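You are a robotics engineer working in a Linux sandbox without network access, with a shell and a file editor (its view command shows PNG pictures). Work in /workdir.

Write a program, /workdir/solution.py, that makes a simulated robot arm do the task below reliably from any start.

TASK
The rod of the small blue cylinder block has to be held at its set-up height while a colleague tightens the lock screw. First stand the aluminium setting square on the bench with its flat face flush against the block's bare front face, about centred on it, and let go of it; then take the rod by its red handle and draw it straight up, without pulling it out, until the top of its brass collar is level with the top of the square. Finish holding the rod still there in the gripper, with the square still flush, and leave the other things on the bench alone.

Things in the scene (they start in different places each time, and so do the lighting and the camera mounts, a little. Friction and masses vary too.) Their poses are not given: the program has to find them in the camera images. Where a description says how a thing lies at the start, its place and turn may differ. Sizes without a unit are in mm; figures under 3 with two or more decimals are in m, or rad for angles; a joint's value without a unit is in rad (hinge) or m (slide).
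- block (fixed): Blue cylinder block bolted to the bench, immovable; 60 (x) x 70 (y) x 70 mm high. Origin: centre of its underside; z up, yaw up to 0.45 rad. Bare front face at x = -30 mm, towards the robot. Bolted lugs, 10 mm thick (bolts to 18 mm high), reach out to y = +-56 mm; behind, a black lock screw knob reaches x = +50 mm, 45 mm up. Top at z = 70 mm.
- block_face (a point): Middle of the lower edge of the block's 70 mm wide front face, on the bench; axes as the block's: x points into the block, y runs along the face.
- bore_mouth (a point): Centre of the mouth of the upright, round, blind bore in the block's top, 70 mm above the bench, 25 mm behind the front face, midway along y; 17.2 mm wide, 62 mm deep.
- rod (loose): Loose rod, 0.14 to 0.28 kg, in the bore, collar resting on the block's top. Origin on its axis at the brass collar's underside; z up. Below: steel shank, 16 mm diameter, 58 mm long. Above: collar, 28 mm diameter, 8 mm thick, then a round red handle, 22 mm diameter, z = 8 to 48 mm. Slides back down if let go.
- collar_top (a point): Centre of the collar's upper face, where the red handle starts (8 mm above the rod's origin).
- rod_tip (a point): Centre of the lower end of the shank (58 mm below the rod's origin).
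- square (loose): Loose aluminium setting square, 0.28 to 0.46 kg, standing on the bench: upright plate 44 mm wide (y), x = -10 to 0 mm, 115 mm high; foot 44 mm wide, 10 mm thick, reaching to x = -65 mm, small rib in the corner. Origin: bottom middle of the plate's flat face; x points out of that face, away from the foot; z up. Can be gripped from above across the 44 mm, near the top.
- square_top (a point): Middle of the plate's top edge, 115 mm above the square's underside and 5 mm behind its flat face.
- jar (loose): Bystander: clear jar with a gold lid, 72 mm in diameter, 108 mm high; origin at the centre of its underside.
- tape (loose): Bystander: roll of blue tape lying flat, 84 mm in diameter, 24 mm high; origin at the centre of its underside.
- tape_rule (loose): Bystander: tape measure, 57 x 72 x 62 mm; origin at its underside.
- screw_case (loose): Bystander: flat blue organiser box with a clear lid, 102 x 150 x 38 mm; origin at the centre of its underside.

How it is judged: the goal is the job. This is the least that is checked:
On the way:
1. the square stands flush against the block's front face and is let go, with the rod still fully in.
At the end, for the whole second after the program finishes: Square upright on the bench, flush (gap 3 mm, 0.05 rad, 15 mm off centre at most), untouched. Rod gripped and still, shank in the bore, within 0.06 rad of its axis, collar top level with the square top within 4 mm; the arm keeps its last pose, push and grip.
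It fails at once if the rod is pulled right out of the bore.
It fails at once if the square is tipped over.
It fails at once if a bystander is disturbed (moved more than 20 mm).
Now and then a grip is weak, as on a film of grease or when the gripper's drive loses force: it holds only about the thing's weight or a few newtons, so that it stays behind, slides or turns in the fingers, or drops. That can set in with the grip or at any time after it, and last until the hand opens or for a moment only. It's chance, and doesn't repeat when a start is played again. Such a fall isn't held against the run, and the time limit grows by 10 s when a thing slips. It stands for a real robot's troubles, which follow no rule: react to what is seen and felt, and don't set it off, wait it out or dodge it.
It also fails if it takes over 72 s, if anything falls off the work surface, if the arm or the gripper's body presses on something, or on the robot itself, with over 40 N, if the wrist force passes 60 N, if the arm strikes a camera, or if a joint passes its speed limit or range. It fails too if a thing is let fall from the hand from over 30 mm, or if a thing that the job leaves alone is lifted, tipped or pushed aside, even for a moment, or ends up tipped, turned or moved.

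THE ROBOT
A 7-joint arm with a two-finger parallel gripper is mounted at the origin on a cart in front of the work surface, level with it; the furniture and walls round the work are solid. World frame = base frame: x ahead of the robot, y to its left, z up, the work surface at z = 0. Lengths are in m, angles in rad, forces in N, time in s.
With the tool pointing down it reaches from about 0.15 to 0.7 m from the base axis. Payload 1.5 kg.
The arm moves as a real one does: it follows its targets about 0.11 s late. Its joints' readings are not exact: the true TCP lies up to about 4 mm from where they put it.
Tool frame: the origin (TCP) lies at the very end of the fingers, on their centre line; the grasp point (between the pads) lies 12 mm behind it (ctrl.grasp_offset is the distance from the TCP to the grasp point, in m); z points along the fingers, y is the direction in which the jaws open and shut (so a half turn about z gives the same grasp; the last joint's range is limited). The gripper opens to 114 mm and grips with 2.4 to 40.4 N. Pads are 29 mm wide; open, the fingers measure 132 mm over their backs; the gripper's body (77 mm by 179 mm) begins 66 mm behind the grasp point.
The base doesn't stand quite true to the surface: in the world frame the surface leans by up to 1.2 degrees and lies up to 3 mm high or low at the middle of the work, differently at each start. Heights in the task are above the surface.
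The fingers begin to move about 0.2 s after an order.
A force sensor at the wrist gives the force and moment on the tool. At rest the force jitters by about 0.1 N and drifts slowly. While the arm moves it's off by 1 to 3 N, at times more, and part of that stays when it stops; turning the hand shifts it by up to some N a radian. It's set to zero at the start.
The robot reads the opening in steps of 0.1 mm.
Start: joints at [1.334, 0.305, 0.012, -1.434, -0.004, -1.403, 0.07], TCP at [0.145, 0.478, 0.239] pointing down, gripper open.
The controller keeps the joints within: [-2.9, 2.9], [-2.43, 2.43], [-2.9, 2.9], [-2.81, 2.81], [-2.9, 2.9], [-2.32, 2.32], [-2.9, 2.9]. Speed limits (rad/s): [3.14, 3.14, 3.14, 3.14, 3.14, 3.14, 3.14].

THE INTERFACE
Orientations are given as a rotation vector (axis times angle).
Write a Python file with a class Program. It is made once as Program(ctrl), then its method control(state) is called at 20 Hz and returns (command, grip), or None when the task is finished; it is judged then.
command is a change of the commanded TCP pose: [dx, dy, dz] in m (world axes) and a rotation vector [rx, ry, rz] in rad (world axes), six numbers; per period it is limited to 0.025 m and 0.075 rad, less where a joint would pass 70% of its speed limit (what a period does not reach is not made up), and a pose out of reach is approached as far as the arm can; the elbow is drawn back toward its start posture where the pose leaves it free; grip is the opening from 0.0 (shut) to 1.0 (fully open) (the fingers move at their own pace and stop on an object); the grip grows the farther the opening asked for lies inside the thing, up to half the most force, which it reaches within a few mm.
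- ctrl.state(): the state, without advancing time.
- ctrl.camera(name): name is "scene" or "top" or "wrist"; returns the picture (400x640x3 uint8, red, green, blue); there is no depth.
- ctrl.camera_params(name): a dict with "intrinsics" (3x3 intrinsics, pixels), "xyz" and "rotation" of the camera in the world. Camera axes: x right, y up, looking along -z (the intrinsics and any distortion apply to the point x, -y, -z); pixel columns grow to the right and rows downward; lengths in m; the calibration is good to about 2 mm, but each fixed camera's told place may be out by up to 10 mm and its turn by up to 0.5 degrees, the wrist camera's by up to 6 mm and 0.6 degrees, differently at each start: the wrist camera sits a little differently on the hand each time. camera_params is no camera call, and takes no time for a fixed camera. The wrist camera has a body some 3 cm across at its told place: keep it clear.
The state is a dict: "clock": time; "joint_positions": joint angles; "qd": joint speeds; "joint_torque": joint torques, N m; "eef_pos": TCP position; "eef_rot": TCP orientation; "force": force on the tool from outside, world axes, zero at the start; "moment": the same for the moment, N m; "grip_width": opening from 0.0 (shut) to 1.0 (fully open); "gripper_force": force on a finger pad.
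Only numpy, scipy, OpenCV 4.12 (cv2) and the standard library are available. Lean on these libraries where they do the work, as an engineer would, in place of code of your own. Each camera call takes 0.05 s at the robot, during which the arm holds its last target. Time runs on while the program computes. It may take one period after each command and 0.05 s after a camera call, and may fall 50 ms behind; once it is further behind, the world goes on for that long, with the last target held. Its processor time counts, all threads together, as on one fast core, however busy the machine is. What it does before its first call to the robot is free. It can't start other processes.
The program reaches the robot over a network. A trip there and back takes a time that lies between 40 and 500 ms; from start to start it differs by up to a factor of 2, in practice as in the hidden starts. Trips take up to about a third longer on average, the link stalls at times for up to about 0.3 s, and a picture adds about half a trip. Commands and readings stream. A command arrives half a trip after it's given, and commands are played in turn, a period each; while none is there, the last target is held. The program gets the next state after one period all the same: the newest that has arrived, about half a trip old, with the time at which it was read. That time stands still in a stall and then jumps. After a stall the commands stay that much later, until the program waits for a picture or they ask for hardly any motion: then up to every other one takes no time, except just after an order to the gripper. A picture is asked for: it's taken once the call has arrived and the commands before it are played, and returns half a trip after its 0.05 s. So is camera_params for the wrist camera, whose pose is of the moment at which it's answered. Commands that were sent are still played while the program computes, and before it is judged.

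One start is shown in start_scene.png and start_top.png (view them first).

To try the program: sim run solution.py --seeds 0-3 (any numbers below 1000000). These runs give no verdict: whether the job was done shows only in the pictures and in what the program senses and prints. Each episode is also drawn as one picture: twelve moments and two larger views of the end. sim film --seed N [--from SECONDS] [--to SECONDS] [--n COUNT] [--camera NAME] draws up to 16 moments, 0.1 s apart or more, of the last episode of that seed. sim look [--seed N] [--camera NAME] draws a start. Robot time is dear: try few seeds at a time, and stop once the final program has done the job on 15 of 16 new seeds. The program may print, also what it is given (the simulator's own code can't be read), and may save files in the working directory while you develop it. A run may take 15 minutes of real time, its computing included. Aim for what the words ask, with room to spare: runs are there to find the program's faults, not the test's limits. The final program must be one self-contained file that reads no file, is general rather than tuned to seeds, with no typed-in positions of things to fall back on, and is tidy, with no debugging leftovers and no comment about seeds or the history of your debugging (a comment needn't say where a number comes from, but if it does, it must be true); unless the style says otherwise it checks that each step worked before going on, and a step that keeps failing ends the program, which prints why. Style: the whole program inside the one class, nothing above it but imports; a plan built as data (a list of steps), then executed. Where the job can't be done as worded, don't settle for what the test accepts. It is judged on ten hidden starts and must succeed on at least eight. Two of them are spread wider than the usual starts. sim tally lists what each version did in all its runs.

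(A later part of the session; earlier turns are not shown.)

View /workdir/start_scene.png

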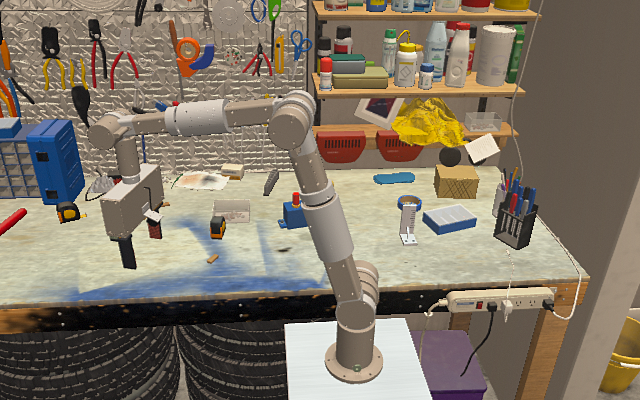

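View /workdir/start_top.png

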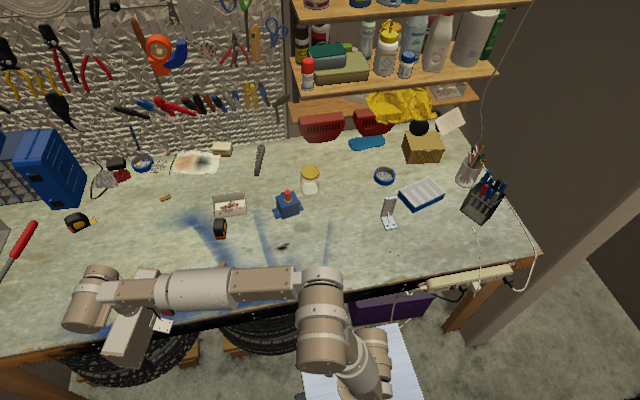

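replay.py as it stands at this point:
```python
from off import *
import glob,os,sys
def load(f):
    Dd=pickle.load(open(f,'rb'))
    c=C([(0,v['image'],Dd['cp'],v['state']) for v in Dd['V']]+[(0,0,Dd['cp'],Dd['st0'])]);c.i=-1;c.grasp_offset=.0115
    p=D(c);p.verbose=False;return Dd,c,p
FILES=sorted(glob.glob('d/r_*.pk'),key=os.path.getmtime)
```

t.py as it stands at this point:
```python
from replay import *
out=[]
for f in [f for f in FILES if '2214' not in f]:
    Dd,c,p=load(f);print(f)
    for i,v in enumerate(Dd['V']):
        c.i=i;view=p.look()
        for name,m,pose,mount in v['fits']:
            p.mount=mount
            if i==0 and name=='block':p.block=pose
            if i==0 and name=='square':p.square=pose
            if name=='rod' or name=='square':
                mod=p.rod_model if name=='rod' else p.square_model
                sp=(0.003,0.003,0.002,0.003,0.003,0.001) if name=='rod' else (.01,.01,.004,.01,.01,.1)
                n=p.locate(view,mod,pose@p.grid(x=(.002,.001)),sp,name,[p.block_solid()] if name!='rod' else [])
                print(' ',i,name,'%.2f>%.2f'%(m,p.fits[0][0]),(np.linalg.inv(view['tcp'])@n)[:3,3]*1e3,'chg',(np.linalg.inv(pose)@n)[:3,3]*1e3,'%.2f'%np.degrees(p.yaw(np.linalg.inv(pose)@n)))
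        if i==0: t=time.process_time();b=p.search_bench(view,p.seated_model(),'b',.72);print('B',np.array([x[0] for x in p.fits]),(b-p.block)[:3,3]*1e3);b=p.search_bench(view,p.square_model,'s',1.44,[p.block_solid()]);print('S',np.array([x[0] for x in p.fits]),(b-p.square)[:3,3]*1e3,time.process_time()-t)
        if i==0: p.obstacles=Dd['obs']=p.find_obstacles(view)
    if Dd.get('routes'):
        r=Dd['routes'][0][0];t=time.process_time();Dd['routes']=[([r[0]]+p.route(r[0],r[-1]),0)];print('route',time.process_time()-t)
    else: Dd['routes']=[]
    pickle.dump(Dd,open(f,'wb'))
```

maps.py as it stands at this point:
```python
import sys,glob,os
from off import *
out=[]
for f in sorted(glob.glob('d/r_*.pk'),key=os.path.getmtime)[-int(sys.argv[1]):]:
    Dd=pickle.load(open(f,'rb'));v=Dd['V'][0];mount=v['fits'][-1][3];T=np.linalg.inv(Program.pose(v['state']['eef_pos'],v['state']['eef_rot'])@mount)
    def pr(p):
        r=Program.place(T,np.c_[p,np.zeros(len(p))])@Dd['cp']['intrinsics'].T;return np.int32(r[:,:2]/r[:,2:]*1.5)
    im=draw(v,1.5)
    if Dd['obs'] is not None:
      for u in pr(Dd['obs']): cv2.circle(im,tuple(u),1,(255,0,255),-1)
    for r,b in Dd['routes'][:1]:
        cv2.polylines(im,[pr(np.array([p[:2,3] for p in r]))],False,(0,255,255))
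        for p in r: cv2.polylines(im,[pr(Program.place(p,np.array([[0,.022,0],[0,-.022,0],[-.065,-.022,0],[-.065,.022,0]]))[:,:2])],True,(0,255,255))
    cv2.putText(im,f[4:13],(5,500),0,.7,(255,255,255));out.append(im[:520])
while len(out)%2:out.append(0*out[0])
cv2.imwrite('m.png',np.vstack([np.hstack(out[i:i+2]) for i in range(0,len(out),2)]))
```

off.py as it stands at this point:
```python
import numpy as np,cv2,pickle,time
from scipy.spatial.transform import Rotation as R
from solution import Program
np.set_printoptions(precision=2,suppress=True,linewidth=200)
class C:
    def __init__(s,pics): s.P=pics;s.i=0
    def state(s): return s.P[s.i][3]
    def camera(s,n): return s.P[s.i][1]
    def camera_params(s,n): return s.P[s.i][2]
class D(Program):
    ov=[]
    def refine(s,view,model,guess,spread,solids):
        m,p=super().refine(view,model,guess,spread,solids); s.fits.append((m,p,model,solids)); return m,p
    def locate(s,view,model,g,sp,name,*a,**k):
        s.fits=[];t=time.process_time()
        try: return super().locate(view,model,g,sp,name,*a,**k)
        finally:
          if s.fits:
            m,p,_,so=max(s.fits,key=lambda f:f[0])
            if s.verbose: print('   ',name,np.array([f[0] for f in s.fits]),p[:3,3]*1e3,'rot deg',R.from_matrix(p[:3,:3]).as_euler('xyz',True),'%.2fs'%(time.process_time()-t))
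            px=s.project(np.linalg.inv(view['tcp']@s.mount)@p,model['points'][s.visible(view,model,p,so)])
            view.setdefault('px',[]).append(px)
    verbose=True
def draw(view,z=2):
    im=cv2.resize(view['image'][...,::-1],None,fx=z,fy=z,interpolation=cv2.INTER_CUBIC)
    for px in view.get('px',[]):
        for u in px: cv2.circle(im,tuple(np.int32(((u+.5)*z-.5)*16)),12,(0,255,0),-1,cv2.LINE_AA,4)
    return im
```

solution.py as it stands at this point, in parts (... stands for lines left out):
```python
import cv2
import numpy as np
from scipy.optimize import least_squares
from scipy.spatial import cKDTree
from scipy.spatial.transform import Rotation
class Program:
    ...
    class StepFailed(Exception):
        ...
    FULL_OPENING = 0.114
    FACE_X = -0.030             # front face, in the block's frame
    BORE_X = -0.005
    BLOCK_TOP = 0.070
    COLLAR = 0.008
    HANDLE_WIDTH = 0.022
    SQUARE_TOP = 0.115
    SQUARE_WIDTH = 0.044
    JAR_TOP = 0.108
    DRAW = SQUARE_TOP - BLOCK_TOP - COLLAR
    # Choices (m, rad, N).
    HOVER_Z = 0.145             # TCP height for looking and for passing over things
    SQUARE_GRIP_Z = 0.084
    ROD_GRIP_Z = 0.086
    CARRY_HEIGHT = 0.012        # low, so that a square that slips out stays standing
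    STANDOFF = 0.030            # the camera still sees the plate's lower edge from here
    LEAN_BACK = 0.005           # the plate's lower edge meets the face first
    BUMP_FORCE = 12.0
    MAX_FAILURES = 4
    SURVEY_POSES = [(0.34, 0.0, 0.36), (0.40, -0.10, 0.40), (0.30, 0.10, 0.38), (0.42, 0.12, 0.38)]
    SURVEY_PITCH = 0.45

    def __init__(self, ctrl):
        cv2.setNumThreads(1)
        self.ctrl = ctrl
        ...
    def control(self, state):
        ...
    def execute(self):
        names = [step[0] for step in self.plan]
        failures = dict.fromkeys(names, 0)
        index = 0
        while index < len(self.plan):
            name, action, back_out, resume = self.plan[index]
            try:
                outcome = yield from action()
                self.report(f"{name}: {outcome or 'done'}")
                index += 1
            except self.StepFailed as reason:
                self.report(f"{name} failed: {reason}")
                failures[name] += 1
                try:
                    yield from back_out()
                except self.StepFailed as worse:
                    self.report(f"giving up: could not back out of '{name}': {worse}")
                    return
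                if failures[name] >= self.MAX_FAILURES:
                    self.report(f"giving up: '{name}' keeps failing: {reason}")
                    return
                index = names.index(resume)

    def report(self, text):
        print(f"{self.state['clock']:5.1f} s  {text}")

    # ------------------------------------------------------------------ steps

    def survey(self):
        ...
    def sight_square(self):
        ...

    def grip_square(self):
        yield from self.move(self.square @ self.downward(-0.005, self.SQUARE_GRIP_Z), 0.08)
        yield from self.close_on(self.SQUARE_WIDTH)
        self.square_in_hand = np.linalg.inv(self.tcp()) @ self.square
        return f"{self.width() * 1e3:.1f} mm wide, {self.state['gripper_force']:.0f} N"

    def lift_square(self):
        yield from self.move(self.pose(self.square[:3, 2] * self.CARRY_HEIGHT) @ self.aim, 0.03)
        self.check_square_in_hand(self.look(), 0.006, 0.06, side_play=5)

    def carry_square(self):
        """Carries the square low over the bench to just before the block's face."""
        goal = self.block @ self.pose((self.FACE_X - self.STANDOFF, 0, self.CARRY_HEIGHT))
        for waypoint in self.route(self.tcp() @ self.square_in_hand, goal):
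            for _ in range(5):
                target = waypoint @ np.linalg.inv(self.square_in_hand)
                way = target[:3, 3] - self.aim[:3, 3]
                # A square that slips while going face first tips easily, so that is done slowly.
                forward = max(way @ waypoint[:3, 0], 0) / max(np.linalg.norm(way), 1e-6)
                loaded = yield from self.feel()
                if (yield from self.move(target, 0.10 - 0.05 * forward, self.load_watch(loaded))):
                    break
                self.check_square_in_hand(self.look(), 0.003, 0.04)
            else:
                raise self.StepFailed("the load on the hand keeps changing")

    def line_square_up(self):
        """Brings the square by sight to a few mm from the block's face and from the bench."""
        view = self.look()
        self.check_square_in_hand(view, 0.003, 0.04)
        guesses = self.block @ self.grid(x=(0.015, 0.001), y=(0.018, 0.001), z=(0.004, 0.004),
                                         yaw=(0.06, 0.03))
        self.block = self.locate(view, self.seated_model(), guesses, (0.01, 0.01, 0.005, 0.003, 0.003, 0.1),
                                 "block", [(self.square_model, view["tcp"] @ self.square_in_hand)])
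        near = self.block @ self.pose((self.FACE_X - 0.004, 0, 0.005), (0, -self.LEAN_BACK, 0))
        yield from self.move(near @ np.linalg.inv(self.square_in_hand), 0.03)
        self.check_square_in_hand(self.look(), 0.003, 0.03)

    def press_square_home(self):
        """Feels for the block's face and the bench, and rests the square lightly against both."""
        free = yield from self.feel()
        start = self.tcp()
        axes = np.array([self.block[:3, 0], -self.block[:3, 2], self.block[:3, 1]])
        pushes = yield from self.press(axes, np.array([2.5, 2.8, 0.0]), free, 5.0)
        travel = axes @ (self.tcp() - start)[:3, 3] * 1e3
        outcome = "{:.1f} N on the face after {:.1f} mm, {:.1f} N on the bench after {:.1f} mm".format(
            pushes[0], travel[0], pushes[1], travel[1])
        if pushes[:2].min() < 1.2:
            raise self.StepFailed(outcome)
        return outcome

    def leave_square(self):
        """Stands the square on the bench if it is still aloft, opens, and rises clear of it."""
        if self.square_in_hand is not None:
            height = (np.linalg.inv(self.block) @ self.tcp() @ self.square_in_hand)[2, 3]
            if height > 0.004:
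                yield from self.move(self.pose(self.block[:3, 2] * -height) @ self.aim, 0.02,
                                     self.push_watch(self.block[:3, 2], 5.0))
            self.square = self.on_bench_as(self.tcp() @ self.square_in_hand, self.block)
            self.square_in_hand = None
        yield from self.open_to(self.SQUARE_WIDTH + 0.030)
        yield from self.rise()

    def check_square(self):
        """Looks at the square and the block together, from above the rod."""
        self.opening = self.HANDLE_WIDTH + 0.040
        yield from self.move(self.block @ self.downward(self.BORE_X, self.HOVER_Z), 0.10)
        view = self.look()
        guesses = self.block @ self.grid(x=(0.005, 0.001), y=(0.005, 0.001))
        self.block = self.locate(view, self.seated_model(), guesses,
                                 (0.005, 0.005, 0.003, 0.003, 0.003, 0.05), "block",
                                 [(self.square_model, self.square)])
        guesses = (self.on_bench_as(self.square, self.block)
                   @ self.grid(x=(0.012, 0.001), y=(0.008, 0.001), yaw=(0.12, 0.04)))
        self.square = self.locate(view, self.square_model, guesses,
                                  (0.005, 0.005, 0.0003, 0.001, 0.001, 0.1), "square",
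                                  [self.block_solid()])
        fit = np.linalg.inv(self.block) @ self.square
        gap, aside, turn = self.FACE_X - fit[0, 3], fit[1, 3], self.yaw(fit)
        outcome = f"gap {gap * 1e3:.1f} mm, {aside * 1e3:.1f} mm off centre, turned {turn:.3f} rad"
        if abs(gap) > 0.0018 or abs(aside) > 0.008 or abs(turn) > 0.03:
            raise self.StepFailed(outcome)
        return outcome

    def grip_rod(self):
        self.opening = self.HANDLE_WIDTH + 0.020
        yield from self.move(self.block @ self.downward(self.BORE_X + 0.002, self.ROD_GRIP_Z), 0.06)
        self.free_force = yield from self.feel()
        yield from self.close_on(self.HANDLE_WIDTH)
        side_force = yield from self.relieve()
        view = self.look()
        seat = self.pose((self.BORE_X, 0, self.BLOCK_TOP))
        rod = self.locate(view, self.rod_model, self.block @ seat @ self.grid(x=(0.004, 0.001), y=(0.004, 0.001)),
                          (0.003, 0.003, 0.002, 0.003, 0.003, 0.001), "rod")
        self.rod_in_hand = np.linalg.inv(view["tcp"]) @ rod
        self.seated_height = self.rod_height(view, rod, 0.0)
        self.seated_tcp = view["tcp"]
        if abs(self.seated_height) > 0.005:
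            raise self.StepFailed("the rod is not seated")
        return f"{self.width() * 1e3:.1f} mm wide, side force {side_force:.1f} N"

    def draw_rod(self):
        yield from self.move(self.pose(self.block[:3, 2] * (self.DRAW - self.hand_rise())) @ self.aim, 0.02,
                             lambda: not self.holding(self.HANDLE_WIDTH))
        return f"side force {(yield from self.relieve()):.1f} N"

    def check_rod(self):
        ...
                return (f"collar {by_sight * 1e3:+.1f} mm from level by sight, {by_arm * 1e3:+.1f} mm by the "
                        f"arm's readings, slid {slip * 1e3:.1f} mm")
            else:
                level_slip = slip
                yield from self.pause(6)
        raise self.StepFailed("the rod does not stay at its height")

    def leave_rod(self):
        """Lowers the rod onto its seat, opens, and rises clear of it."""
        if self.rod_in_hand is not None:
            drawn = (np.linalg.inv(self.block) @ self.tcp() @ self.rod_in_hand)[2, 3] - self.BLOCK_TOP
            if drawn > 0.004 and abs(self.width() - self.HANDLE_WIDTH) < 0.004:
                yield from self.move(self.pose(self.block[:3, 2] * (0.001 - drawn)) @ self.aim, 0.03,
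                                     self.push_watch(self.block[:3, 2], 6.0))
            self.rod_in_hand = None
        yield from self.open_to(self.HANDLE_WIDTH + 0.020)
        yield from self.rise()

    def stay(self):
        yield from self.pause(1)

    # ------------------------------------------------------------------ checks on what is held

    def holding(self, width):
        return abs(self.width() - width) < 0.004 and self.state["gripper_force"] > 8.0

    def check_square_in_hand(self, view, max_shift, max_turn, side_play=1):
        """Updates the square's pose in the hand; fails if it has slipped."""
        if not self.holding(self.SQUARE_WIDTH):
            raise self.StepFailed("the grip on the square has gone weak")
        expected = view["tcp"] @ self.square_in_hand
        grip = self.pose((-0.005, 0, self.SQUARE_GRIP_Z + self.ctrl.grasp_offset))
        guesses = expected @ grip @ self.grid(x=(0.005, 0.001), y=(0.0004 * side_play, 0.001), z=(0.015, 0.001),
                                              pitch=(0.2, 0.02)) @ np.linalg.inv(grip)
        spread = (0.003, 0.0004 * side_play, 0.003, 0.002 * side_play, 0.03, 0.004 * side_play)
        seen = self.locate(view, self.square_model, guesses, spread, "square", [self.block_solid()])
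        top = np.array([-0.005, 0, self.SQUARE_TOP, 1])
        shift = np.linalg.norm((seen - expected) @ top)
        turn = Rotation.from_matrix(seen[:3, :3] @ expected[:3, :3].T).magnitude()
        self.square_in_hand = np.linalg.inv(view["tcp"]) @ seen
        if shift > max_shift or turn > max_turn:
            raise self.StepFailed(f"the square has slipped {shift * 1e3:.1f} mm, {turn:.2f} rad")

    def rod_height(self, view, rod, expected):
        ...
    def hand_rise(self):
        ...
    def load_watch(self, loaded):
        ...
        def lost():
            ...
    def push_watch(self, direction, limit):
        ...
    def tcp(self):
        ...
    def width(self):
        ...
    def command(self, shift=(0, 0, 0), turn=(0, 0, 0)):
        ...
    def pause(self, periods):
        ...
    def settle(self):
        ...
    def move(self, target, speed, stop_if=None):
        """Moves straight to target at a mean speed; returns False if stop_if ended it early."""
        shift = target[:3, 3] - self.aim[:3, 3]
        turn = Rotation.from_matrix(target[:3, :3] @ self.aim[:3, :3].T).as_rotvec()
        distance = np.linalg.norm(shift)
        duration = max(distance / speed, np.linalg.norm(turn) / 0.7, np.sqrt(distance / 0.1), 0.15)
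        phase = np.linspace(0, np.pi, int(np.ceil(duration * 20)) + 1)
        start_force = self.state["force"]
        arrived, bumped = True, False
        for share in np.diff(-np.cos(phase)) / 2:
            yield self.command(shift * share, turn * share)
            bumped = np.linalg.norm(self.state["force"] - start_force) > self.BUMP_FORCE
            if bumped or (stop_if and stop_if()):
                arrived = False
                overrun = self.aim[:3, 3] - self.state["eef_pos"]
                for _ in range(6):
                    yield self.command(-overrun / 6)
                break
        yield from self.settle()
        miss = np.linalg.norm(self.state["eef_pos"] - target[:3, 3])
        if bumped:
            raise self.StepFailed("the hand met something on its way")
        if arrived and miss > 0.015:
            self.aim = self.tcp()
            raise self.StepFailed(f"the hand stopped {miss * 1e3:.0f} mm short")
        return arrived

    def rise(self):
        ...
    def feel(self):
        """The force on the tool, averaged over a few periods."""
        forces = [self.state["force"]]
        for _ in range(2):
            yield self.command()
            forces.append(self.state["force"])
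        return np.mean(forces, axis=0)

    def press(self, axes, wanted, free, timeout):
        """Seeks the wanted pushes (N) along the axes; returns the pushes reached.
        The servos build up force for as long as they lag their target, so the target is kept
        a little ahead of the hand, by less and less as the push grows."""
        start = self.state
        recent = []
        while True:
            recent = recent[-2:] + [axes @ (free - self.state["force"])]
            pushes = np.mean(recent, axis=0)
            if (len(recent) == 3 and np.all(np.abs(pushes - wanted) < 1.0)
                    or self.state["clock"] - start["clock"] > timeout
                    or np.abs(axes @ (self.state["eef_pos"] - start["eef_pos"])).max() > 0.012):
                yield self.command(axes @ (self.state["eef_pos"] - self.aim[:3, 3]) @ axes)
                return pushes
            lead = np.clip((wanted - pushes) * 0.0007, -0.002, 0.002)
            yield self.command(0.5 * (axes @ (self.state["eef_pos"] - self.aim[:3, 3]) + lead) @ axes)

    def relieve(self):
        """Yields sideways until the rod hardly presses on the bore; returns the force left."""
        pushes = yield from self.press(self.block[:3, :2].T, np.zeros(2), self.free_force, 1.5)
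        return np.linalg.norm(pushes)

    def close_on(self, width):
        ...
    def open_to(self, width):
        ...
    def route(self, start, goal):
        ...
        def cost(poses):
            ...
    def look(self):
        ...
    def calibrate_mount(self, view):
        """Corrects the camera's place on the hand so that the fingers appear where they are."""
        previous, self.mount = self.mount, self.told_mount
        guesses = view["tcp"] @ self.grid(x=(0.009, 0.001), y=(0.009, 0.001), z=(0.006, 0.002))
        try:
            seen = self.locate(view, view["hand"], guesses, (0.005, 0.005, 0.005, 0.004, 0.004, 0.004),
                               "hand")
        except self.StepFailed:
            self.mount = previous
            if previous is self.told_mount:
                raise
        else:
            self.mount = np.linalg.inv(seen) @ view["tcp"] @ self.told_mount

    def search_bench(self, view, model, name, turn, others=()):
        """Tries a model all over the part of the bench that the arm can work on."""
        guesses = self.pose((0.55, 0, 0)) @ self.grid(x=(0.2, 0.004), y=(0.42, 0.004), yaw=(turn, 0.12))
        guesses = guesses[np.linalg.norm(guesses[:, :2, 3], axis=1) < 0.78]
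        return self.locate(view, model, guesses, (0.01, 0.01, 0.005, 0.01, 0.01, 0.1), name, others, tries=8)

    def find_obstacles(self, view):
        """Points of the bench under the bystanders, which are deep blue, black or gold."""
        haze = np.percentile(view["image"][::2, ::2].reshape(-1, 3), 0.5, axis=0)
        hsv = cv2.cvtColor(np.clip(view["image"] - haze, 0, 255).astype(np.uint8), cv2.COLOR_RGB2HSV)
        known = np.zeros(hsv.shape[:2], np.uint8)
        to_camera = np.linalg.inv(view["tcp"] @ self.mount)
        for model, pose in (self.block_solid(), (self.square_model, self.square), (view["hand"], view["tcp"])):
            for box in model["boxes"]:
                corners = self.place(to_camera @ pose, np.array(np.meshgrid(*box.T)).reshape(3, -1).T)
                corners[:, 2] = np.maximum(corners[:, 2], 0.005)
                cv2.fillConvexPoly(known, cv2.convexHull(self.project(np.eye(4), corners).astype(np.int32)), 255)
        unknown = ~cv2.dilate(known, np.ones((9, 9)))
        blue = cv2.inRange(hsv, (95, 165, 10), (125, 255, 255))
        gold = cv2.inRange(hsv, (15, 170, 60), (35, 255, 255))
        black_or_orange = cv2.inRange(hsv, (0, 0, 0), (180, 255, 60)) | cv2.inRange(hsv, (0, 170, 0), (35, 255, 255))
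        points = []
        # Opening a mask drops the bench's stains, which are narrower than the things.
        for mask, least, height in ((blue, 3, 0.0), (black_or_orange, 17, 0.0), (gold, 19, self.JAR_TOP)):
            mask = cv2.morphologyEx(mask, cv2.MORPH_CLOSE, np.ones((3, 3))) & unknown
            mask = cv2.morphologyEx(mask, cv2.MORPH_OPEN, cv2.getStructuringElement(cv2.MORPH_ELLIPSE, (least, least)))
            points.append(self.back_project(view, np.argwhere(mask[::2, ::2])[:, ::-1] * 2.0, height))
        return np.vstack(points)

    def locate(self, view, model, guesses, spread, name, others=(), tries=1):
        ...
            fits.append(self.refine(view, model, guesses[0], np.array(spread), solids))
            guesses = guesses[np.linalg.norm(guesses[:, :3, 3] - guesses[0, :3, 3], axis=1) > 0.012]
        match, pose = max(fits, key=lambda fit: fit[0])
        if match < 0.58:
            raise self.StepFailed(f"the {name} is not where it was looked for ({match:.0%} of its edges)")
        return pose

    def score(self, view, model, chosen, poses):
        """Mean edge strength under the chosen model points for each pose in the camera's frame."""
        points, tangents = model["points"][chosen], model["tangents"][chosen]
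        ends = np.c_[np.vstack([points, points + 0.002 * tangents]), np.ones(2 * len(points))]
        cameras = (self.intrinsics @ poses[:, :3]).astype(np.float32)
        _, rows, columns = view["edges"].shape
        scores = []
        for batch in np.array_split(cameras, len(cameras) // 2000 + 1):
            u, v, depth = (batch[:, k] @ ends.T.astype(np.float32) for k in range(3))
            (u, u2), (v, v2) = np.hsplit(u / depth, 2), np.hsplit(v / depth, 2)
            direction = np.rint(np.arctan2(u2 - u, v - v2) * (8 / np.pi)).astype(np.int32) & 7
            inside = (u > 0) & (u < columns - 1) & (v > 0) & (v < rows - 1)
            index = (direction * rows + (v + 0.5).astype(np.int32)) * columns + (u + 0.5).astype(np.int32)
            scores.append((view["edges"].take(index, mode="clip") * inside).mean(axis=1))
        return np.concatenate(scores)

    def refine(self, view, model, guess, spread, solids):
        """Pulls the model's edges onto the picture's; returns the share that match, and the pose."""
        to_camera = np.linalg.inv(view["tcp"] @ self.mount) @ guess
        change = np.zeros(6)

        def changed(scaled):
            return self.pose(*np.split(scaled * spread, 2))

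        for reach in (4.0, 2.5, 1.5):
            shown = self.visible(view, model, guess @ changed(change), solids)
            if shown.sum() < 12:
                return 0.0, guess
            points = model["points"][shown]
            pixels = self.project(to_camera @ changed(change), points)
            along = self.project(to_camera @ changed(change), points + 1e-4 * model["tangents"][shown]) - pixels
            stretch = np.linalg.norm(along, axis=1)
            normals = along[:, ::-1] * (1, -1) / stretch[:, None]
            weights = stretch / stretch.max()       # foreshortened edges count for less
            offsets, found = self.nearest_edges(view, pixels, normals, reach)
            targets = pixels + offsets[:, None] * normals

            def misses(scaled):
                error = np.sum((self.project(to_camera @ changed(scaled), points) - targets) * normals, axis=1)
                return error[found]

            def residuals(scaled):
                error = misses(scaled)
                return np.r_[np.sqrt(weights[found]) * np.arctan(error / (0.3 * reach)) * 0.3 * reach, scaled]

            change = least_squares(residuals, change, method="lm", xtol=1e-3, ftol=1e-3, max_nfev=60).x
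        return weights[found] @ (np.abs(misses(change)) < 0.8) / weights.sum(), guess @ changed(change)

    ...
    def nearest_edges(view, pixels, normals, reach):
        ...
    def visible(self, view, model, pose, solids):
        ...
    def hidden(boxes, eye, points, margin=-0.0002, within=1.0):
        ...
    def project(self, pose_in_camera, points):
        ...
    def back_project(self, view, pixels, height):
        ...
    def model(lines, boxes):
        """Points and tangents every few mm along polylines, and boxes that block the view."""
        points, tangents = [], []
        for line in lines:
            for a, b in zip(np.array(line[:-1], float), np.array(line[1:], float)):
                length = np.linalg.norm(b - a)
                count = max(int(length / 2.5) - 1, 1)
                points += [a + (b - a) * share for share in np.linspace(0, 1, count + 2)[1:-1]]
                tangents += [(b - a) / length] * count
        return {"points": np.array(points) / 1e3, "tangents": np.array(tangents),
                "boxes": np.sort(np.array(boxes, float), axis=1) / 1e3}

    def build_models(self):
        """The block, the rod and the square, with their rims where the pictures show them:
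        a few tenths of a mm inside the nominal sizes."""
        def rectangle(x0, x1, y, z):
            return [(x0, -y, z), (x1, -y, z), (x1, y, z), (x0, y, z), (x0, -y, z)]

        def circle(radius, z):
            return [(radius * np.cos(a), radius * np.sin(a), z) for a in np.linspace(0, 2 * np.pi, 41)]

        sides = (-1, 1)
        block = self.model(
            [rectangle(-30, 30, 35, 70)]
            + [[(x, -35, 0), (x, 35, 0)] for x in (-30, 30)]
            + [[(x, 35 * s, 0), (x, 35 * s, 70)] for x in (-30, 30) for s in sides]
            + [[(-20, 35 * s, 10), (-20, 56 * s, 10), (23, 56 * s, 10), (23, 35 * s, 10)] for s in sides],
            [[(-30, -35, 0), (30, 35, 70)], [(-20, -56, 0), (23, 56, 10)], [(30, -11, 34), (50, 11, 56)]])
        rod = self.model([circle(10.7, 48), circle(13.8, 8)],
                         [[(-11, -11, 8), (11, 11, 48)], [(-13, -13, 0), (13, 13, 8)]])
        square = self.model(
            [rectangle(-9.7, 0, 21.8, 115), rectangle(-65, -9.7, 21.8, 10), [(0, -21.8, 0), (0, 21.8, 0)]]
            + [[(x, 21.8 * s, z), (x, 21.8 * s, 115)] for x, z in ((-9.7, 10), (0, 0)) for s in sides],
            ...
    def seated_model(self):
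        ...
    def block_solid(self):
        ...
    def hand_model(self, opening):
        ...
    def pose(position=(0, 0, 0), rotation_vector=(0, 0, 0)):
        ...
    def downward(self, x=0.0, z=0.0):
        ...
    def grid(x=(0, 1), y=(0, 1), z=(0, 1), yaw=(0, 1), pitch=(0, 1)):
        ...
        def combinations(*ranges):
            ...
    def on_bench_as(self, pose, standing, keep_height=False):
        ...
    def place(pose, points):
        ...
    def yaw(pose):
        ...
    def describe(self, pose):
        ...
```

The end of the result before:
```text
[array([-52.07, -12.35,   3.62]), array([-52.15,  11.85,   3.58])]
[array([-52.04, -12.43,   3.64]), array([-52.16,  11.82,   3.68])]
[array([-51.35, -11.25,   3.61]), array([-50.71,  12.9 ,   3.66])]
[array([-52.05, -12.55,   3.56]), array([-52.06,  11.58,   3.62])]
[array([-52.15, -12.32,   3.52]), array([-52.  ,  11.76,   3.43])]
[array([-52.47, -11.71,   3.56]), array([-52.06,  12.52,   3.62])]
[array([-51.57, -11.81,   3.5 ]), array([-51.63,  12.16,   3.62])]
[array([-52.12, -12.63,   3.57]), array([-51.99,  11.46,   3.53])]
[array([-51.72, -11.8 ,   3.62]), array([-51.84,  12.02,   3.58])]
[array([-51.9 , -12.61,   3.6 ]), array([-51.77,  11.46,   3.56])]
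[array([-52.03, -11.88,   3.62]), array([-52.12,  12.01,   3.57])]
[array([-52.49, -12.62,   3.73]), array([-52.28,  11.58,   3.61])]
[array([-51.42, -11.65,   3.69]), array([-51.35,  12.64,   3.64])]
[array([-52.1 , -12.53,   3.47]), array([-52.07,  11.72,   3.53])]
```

```bash
cd /workdir; python3 - <<'E'
exec(open('ed.py').read())
between("    def locate(","    def score(",'''    def locate(self, view, model, guesses, spread, name, others=(), anywhere=False):
        """The pose of a model: several of the best guesses are refined on the picture's edges,
        and the best fit is kept. The middle guess is the expected pose, unless the thing may be
        anywhere. spread is how far a guess may be out along and about the model's own axes."""
        to_camera = np.linalg.inv(view["tcp"] @ self.mount)
        solids = list(others) + ([] if model is view["hand"] else [(view["hand"], view["tcp"])])
        expected = guesses[len(guesses) // 2]
        if anywhere:
            shown = ~self.hidden(model["boxes"], np.array([-0.2, 0, 0.5]), model["points"])
        else:
            shown = self.visible(view, model, expected, solids)
        if shown.sum() < 12:
            raise self.StepFailed(f"the {name} is out of sight")
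        some = np.flatnonzero(shown)
        few = some[np.linspace(0, len(some) - 1, 24).astype(int)]
        guesses = guesses[np.argsort(-self.score(view, model, few, to_camera @ guesses))[:1500]]
        guesses = guesses[np.argsort(-self.score(view, model, some[::2], to_camera @ guesses))]
        points = np.c_[model["points"][few], np.ones(len(few))]

        def apart(poses, pose):
            return np.linalg.norm((poses - pose) @ points.T, axis=-2).mean(axis=-1)

        starts = [] if anywhere else [expected]
        while len(starts) < 8 and len(guesses):
            starts.append(guesses[0])
            guesses = guesses[apart(guesses, guesses[0]) > (0.008 if anywhere else 0.0016)]

        def merit(fit):
            """Edge length explained less edge length missed; a near tie goes to the expected pose."""
            match, length, pose = fit
            surprise = 0 if anywhere else 0.06 * np.tanh(apart(pose, expected) / 0.005)
            return length * (2 * match - 1 - surprise)

        match, _, pose = max((self.refine(view, model, start, np.array(spread), solids) for start in starts),
                             key=merit)
        if match < 0.55:
            raise self.StepFailed(f"the {name} is not where it was looked for ({match:.0%} of its edges)")
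        return pose

''')
rep("others, tries=8)","others, anywhere=True)")
rep("""returns the share that match, and the pose.\"\"\"""","""
        Returns the share of the visible edges that match, their length in the picture, and the pose.\"\"\"""".lstrip(' '))
rep("picture's; \n","picture's.\n")
rep("return 0.0, guess\n","return 0.0, np.inf, guess\n")
rep("        return weights[found] @ (np.abs(misses(change)) < 0.8) / weights.sum(), guess @ changed(change)","        match = weights[found] @ (1 / (1 + (misses(change) / 0.9) ** 4)) / weights.sum()\n        return match, stretch.sum(), guess @ changed(change)")
rep("count = max(int(length / 2.5) - 1, 1)","count = max(round(length / 2.2) - 1, 1)")
rep("""        def circle(radius, z):
            return [(radius * np.cos(a), radius * np.sin(a), z) for a in np.linspace(0, 2 * np.pi, 41)]""","""        def circle(radius, z, x=0, y=0):
            angles = np.linspace(0, 2 * np.pi, int(3 * radius) + 1)
            return [(x + radius * np.cos(a), y + radius * np.sin(a), z) for a in angles]""")
rep("""            + [[(x, 21.8 * s, z),""","""            + [circle(3.7, 10, -52, 12 * s) for s in sides]
            + [[(x, 21.8 * s, z),""")
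rep("z=(0.006, 0.002))","z=(0.007, 0.001))")
# obstacles under haze
rep("blue = cv2.inRange(hsv, (95, 165, 10), (125, 255, 255))","blue = cv2.inRange(hsv, (95, 170, 10), (125, 255, 255)) | cv2.inRange(hsv, (95, 90, 10), (125, 255, 68))")
# lift / line up
between("    def lift_square","    def carry_square",'''    def lift_square(self):
        """Lifts the square, and draws it back from the block if that would hide its lower edge."""
        x, y, _ = (np.linalg.inv(self.block) @ self.square)[:3, 3]
        back = max(x - self.FACE_X + self.STANDOFF, 0) if abs(y) < 0.06 and x < 0 else 0
        yield from self.move(self.pose(self.block[:3, :3] @ (-back, 0, self.CARRY_HEIGHT)) @ self.aim, 0.03)
        self.check_square_in_hand(self.look(), 0.006, 0.06, side_play=4)

''')
rep("""        self.check_square_in_hand(self.look(), 0.003, 0.03)
""","""        if not self.holding(self.SQUARE_WIDTH):
            raise self.StepFailed("the grip on the square has gone weak")
""")
rep("self.press(axes, np.array([2.5, 2.8, 0.0]), free, 5.0)","self.press(axes, np.array([2.5, 2.8, 0.0]), free, lambda now: now[:2].min() > 1.7, 5.0)")
rep("def press(self, axes, wanted, free, timeout):","def press(self, axes, wanted, free, enough, timeout):")
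rep("Seeks the wanted pushes (N) along the axes; returns the pushes reached.","Seeks the wanted pushes (N) along the axes until they are enough; returns them.")
rep("np.all(np.abs(pushes - wanted) < 1.0)","enough(pushes)")
rep("np.zeros(2), self.free_force, 1.5)","np.zeros(2), self.free_force,\n                                       lambda now: np.abs(now).max() < 1.0, 1.5)")
# check square from over the square
rep('''together, from above the rod."""
        self.opening = self.HANDLE_WIDTH + 0.040
        yield from self.move(self.block @ self.downward(self.BORE_X, self.HOVER_Z), 0.10)''','''together, from above."""
        self.opening = self.SQUARE_WIDTH + 0.030
        yield from self.move(self.block @ self.downward(self.FACE_X - 0.005, self.HOVER_Z), 0.10)''')
rep("yaw=(0.12, 0.04)))","yaw=(0.15, 0.025)))")
rep("""        yield from self.move(self.block @ self.downward(self.BORE_X + 0.002, self.ROD_GRIP_Z), 0.06)
""","""        for height in (self.HOVER_Z, self.ROD_GRIP_Z):
            yield from self.move(self.block @ self.downward(self.BORE_X + 0.002, height), 0.06)
""")
rep("""self.aim, 0.02,
                             lambda: not self.holding(self.HANDLE_WIDTH))
""","""self.aim, 0.02)
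        if not self.holding(self.HANDLE_WIDTH):
            raise self.StepFailed("the grip on the rod has gone weak")
""")
between("    def leave_rod","    def stay",'''    def leave_rod(self):
        """Lowers the rod onto its seat if it is still held, opens, and rises clear of it."""
        if self.width() < self.HANDLE_WIDTH - 0.004:
            yield from self.rise()
        elif self.rod_in_hand is not None:
            drawn = (np.linalg.inv(self.block) @ self.tcp() @ self.rod_in_hand)[2, 3] - self.BLOCK_TOP
            if drawn > 0.004:
                yield from self.move(self.pose(self.block[:3, 2] * (0.001 - drawn)) @ self.aim, 0.025,
                                     self.push_watch(self.block[:3, 2], 6.0))
        self.rod_in_hand = None
        yield from self.open_to(self.HANDLE_WIDTH + 0.020)
        yield from self.rise()

''')
rep('self.state["gripper_force"] > 8.0','self.state["gripper_force"] > self.FIRM_GRIP')
rep("    BUMP_FORCE = 12.0\n","    FIRM_GRIP = 16.0            # a sound grip reads about 20 N\n    BUMP_FORCE = 12.0\n")
rep('''        start_force = self.state["force"]
''','''        start_force = np.linalg.norm(self.state["force"])
''')
rep('np.linalg.norm(self.state["force"] - start_force) > self.BUMP_FORCE','np.linalg.norm(self.state["force"]) - start_force > self.BUMP_FORCE')
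rep('''        distance = np.linalg.norm(shift)
''','''        distance = np.linalg.norm(shift)
        if distance < 0.0002 and np.linalg.norm(turn) < 0.001:
            return True
''')
between("                try:\n                    yield from back_out()","                if failures[name] >=","""                if not (yield from self.attempt_back_out(back_out)):
                    self.report(f"giving up: could not back out of '{name}'")
                    return
""")
rep("    def report(self","""    def attempt_back_out(self, back_out):
        for _ in range(3):
            try:
                yield from back_out()
                return True
            except self.StepFailed as reason:
                self.report(f"backing out failed: {reason}")
        return False

    def report(self""")
save()
import re
for f in ('off.py','devtail.py'):
    t=open(f).read()
    t=t.replace("m,p=super().refine(view,model,guess,spread,solids); s.fits.append((m,p,model,solids)); return m,p","m,l,p=super().refine(view,model,guess,spread,solids); s.fits.append((m,p,model,solids)); return m,l,p")
    t=t.replace("try: return super().locate(view,model,g,sp,name,*a,**k)","r=None\n        try: r=super().locate(view,model,g,sp,name,*a,**k); return r")
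    t=t.replace("max(s.fits,key=lambda f:f[0])","s.best=max(s.fits,key=lambda f:f[0]+(f[1] is r))")
    open(f,'w').write(t)
E
cat > t.py <<'E'
from replay import *
for f in FILES:
    Dd,c,p=load(f);print(f,end=' ')
    if '2214' in f: continue
    for i,v in enumerate(Dd['V']):
        c.i=i;view=p.look();names=[x[0] for x in v['fits']];P={x[0]:x[2] for x in v['fits']}
        t=time.process_time()
        try:
          if 'hand' in names and i<2:
            p.calibrate_mount(view);print('\n  mount %.2f'%p.best[0],p.mount[:3,3]*1e3,R.from_matrix(p.told_mount[:3,:3].T@p.mount[:3,:3]).as_rotvec(True),'%.2fs'%(time.process_time()-t),end='')
          if i==0:
            p.block=p.search_bench(view,p.seated_model(),'b',.72);print(' B %.2f'%p.best[0],end='')
            p.square=p.search_bench(view,p.square_model,'s',1.44,[p.block_solid()]);print(' S %.2f next %.2f'%(p.best[0],max([0]+[x[0] for x in p.fits if np.linalg.norm(x[1][:3,3]-p.square[:3,3])>.02])),end='')
            Dd['obs']=p.find_obstacles(view)
          elif i==1:
            g=p.square @ p.grid(x=(0.042, 0.0015), y=(0.018, 0.0015), z=(0.004, 0.004),yaw=(0.24, 0.06))
            s=p.locate(view,p.square_model,g,(0.01, 0.01, 0.004, 0.01, 0.01, 0.1),'s');print(' sight %.2f'%p.best[0],(s-p.square)[:3,3]*1e3,R.from_matrix(p.square[:3,:3].T@s[:3,:3]).as_rotvec(True),end='');p.square=s
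          elif i==2:
            p.square_in_hand=np.linalg.inv(p.downward(-.005,.084));p.check_square_in_hand(view,.006,.06,4);h=p.square_in_hand;print('\n  lift %.2f'%p.best[0],h[:3,3]*1e3,R.from_matrix(np.diag([1,-1,-1])@h[:3,:3]).as_rotvec(True),end='')
          elif names==['square','block'] and i==3:
            p.check_square_in_hand(view,.003,.04);h=p.square_in_hand;print(' standoff %.2f'%p.best[0],h[:3,3]*1e3,R.from_matrix(np.diag([1,-1,-1])@h[:3,:3]).as_rotvec(True),end='')
          elif names==['block','square']:
            b=p.locate(view,p.seated_model(),P['block']@p.grid(x=(.005,.001),y=(.005,.001)),(0.005, 0.005, 0.003, 0.003, 0.003, 0.05),'b');p.block=b
            s=p.locate(view,p.square_model,b@p.pose((-.031,.002,0),(0,0,.01))@p.grid(x=(0.012, 0.001), y=(0.008, 0.001), yaw=(0.15, 0.025)),(0.005, 0.005, 0.0003, 0.001, 0.001, 0.1),'s',[p.block_solid()])
            r=np.linalg.inv(b)@s;print('\n  check %.2f'%p.best[0],r[:3,3]*1e3,'%.3f'%p.yaw(r),'%.2fs'%(time.process_time()-t),end='')
        except Program.StepFailed as e: print('\n  FAIL',i,e,end='')
    print();Dd.setdefault('routes',[]);pickle.dump(Dd,open(f,'wb'))
E
OPENBLAS_NUM_THREADS=1 python3 t.py; python3 maps.py 10
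```

View /workdir/m.png

```text
d/r_221402727_1835.pk d/r_221734596_2032.pk 
  mount 0.97 [  62.33  -26.01 -165.91] [-0.   -0.02 -0.18] 0.09s B 0.97 S 0.98 next 0.00
  mount 0.96 [  62.53  -26.11 -166.15] [ 0.01  0.02 -0.1 ] 0.08s sight 0.86 [-5.91 -2.06 -4.59] [ 0.25 -0.42  0.09]
  FAIL 2 the square has slipped 13.5 mm, 0.01 rad
  check 0.84 [-30.28   0.59  -0.01] 0.012 0.21s
d/r_221734749_2035.pk 
  mount 0.89 [  65.84  -24.46 -161.71] [0.06 0.05 0.07] 0.10s B 0.95 S 0.90 next 0.45
  mount 0.90 [  65.86  -24.69 -161.94] [0.05 0.1  0.02] 0.10s sight 0.85 [ 3.6  -2.87 -0.27] [-0.32 -0.01  0.52]
  FAIL 2 the square has slipped 11.2 mm, 0.01 rad
  check 0.84 [-30.35   0.94   0.03] 0.009 0.23s
d/r_221734523_2034.pk 
  mount 0.91 [  65.32  -26.44 -166.72] [-0.    0.05  0.04] 0.10s B 0.91 S 0.86 next 0.34
  mount 0.89 [  65.38  -26.54 -166.94] [0.01 0.06 0.02] 0.09s sight 0.84 [-4.45 -3.05 -2.32] [0.04 0.08 0.12]
  FAIL 2 the square has slipped 6.3 mm, 0.01 rad standoff 0.98 [ 5.36 -0.42 77.19] [-0.02  0.25 -0.39]
  check 0.87 [-30.24   3.3   -0.01] 0.007 0.26s
  check 0.84 [-30.33   3.22   0.02] 0.007 0.24s
d/r_221610963_1940.pk 
  mount 0.93 [  69.16  -26.31 -162.47] [0.06 0.17 0.19] 0.10s B 0.89 S 0.98 next 0.44
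  mount 0.92 [  69.25  -26.55 -162.63] [0.04 0.2  0.06] 0.09s sight 0.86 [-3.98 -3.48 -1.71] [ 0.47 -0.16 -0.15]
  lift 0.98 [ 6.27 -0.63 79.06] [-0.04  0.37 -0.02] standoff 0.96 [ 6.13 -0.35 80.06] [-0.01  0.2  -0.02]
  check 0.86 [-30.37   1.2   -0.04] 0.000 0.20s
d/r_221734786_2033.pk 
  mount 0.94 [  69.19  -24.6  -161.22] [0.04 0.04 0.27] 0.09s B 0.90 S 0.97 next 0.34
  mount 0.94 [  69.16  -24.78 -161.48] [0.03 0.07 0.15] 0.11s sight 0.84 [-3.67 -1.54 -0.11] [ 0.06 -0.22 -0.47]
  lift 0.98 [ 6.37 -0.31 78.77] [-0.04  0.17 -0.42] standoff 0.97 [ 6.41 -0.3  78.64] [-0.05  0.17 -0.44]
  check 0.95 [-30.31   2.28   0.  ] 0.007 0.24s
d/r_221925599_2268.pk 
  mount 0.94 [  68.37  -24.31 -162.14] [ 0.07 -0.04  0.2 ] 0.09s B 0.91 S 0.98 next 0.28
  mount 0.94 [  68.44  -24.42 -162.35] [ 0.05 -0.02  0.1 ] 0.09s sight 0.89 [ 0.61 -2.22  1.74] [ 0.17 -0.1   0.34]
  lift 0.98 [ 6.3  -0.91 79.02] [ 0.17  0.21 -0.07] standoff 0.98 [ 6.3  -0.93 78.92] [ 0.17  0.22 -0.08]
  check 0.84 [-30.29   0.53  -0.04] -0.000 0.23s
d/r_221925628_2272.pk 
  mount 0.94 [  69.77  -23.57 -163.44] [ 0.04 -0.04 -0.27] 0.09s B 0.91 S 0.86 next 0.48
  mount 0.93 [  70.01  -23.64 -163.67] [ 0.01 -0.   -0.16] 0.10s sight 0.87 [-1.67 -3.05 -2.9 ] [ 0.3  -0.08 -0.42]
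  lift 0.99 [ 5.23 -0.06 81.23] [-0.    0.06 -0.18] standoff 0.99 [ 5.23  0.05 81.09] [-0.02  0.04 -0.19]
  check 0.99 [-30.1    2.08  -0.04] 0.010 0.22s
d/r_221925626_2270.pk 
  mount 0.93 [  68.4   -26.66 -164.35] [ 0.08 -0.03 -0.13] 0.10s B 0.88 S 0.99 next 0.40
  mount 0.86 [  68.72  -26.78 -164.49] [ 0.04  0.02 -0.04] 0.10s sight 0.90 [ 0.89 -0.94 -0.53] [0.05 0.06 0.19]
  lift 0.97 [ 5.7  -0.44 80.57] [-0.12  0.37 -0.15] standoff 0.98 [ 5.59 -0.36 81.2 ] [-0.13  0.27 -0.15]
  check 0.91 [-30.14  -1.89  -0.03] 0.009 0.23s
d/r_221925599_2271.pk 
  mount 0.95 [  63.35  -22.95 -169.07] [ 0.05 -0.11  0.04] 0.09s B 0.93 S 0.96 next 0.00
  mount 0.96 [  63.46  -22.94 -169.35] [ 0.05 -0.12 -0.  ] 0.08s sight 0.88 [-3.76 -0.68 -3.8 ] [0.38 0.05 0.31]
  lift 0.92 [ 4.92 -0.02 84.11] [ 0.18 -0.18 -0.22] standoff 0.93 [ 4.93 -0.03 83.68] [ 0.18 -0.09 -0.24]
  check 0.87 [-30.38   1.25  -0.01] 0.008 0.24s
  check 0.91 [-30.33   1.36  -0.02] 0.005 0.22s
d/r_221962939_2303.pk 
  mount 0.96 [  68.81  -22.3  -162.58] [ 0.04 -0.1  -0.06] 0.09s B 0.90 S 0.88 next 0.24
  mount 0.96 [  68.99  -22.29 -162.91] [ 0.02 -0.1  -0.04] 0.10s sight 0.87 [-3.62 -0.57 -1.52] [0.42 0.11 0.27]
  lift 0.98 [ 5.3  -0.33 82.08] [ 0.11  0.14 -0.26] standoff 0.98 [ 5.25 -0.19 82.66] [ 0.12  0.04 -0.28]
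  check 0.92 [-30.06   1.78  -0.02] 0.001 0.23s
d/r_221971386_2317.pk 
  mount 0.91 [  65.89  -25.65 -166.33] [0.01 0.09 0.26] 0.10s B 0.90 S 0.89 next 0.22
  mount 0.91 [  65.81  -25.91 -166.53] [0.01 0.14 0.11] 0.09s sight 0.85 [-4.27 -2.53 -1.46] [ 0.35 -0.17  0.14]
  lift 0.96 [ 5.   -0.09 82.09] [ 0.15 -0.02 -0.52] standoff 0.96 [ 5.04 -0.11 81.69] [ 0.14  0.02 -0.54]
  check 0.83 [-30.37   2.16   0.03] 0.017 0.23s
d/r_221966885_2309.pk 
  mount 0.89 [  65.61  -25.   -162.15] [ 0.03  0.08 -0.09] 0.11s B 0.94 S 0.98 next 0.41
  mount 0.86 [  65.87  -25.28 -162.35] [ 0.02  0.17 -0.03] 0.10s sight 0.80 [-0.5  -5.51 -0.76] [ 0.28 -0.21  0.21]
  lift 0.95 [ 5.89 -0.88 82.17] [0.3  0.05 0.07] standoff 0.95 [ 5.84 -0.89 82.31] [ 0.31 -0.    0.07]
  check 0.87 [-30.43   1.34  -0.02] 0.009 0.22s
d/r_221966546_2306.pk 
  mount 0.89 [  64.72  -29.13 -163.04] [0.03 0.   0.27] 0.10s B 0.86 S 0.90 next 0.59
  mount 0.90 [  64.62  -29.33 -163.26] [0.03 0.03 0.11] 0.09s sight 0.88 [-3.88 -1.73 -2.52] [ 0.3   0.1  -0.31]
  lift 0.94 [ 4.93  0.26 86.55] [ 0.12 -0.18 -0.1 ] standoff 0.94 [ 4.95  0.3  86.48] [ 0.13 -0.18 -0.1 ]
  check 0.78 [-30.17   0.94  -0.01] 0.008 0.22s
  check 0.82 [-30.25   1.62  -0.02] 0.008 0.24s
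```

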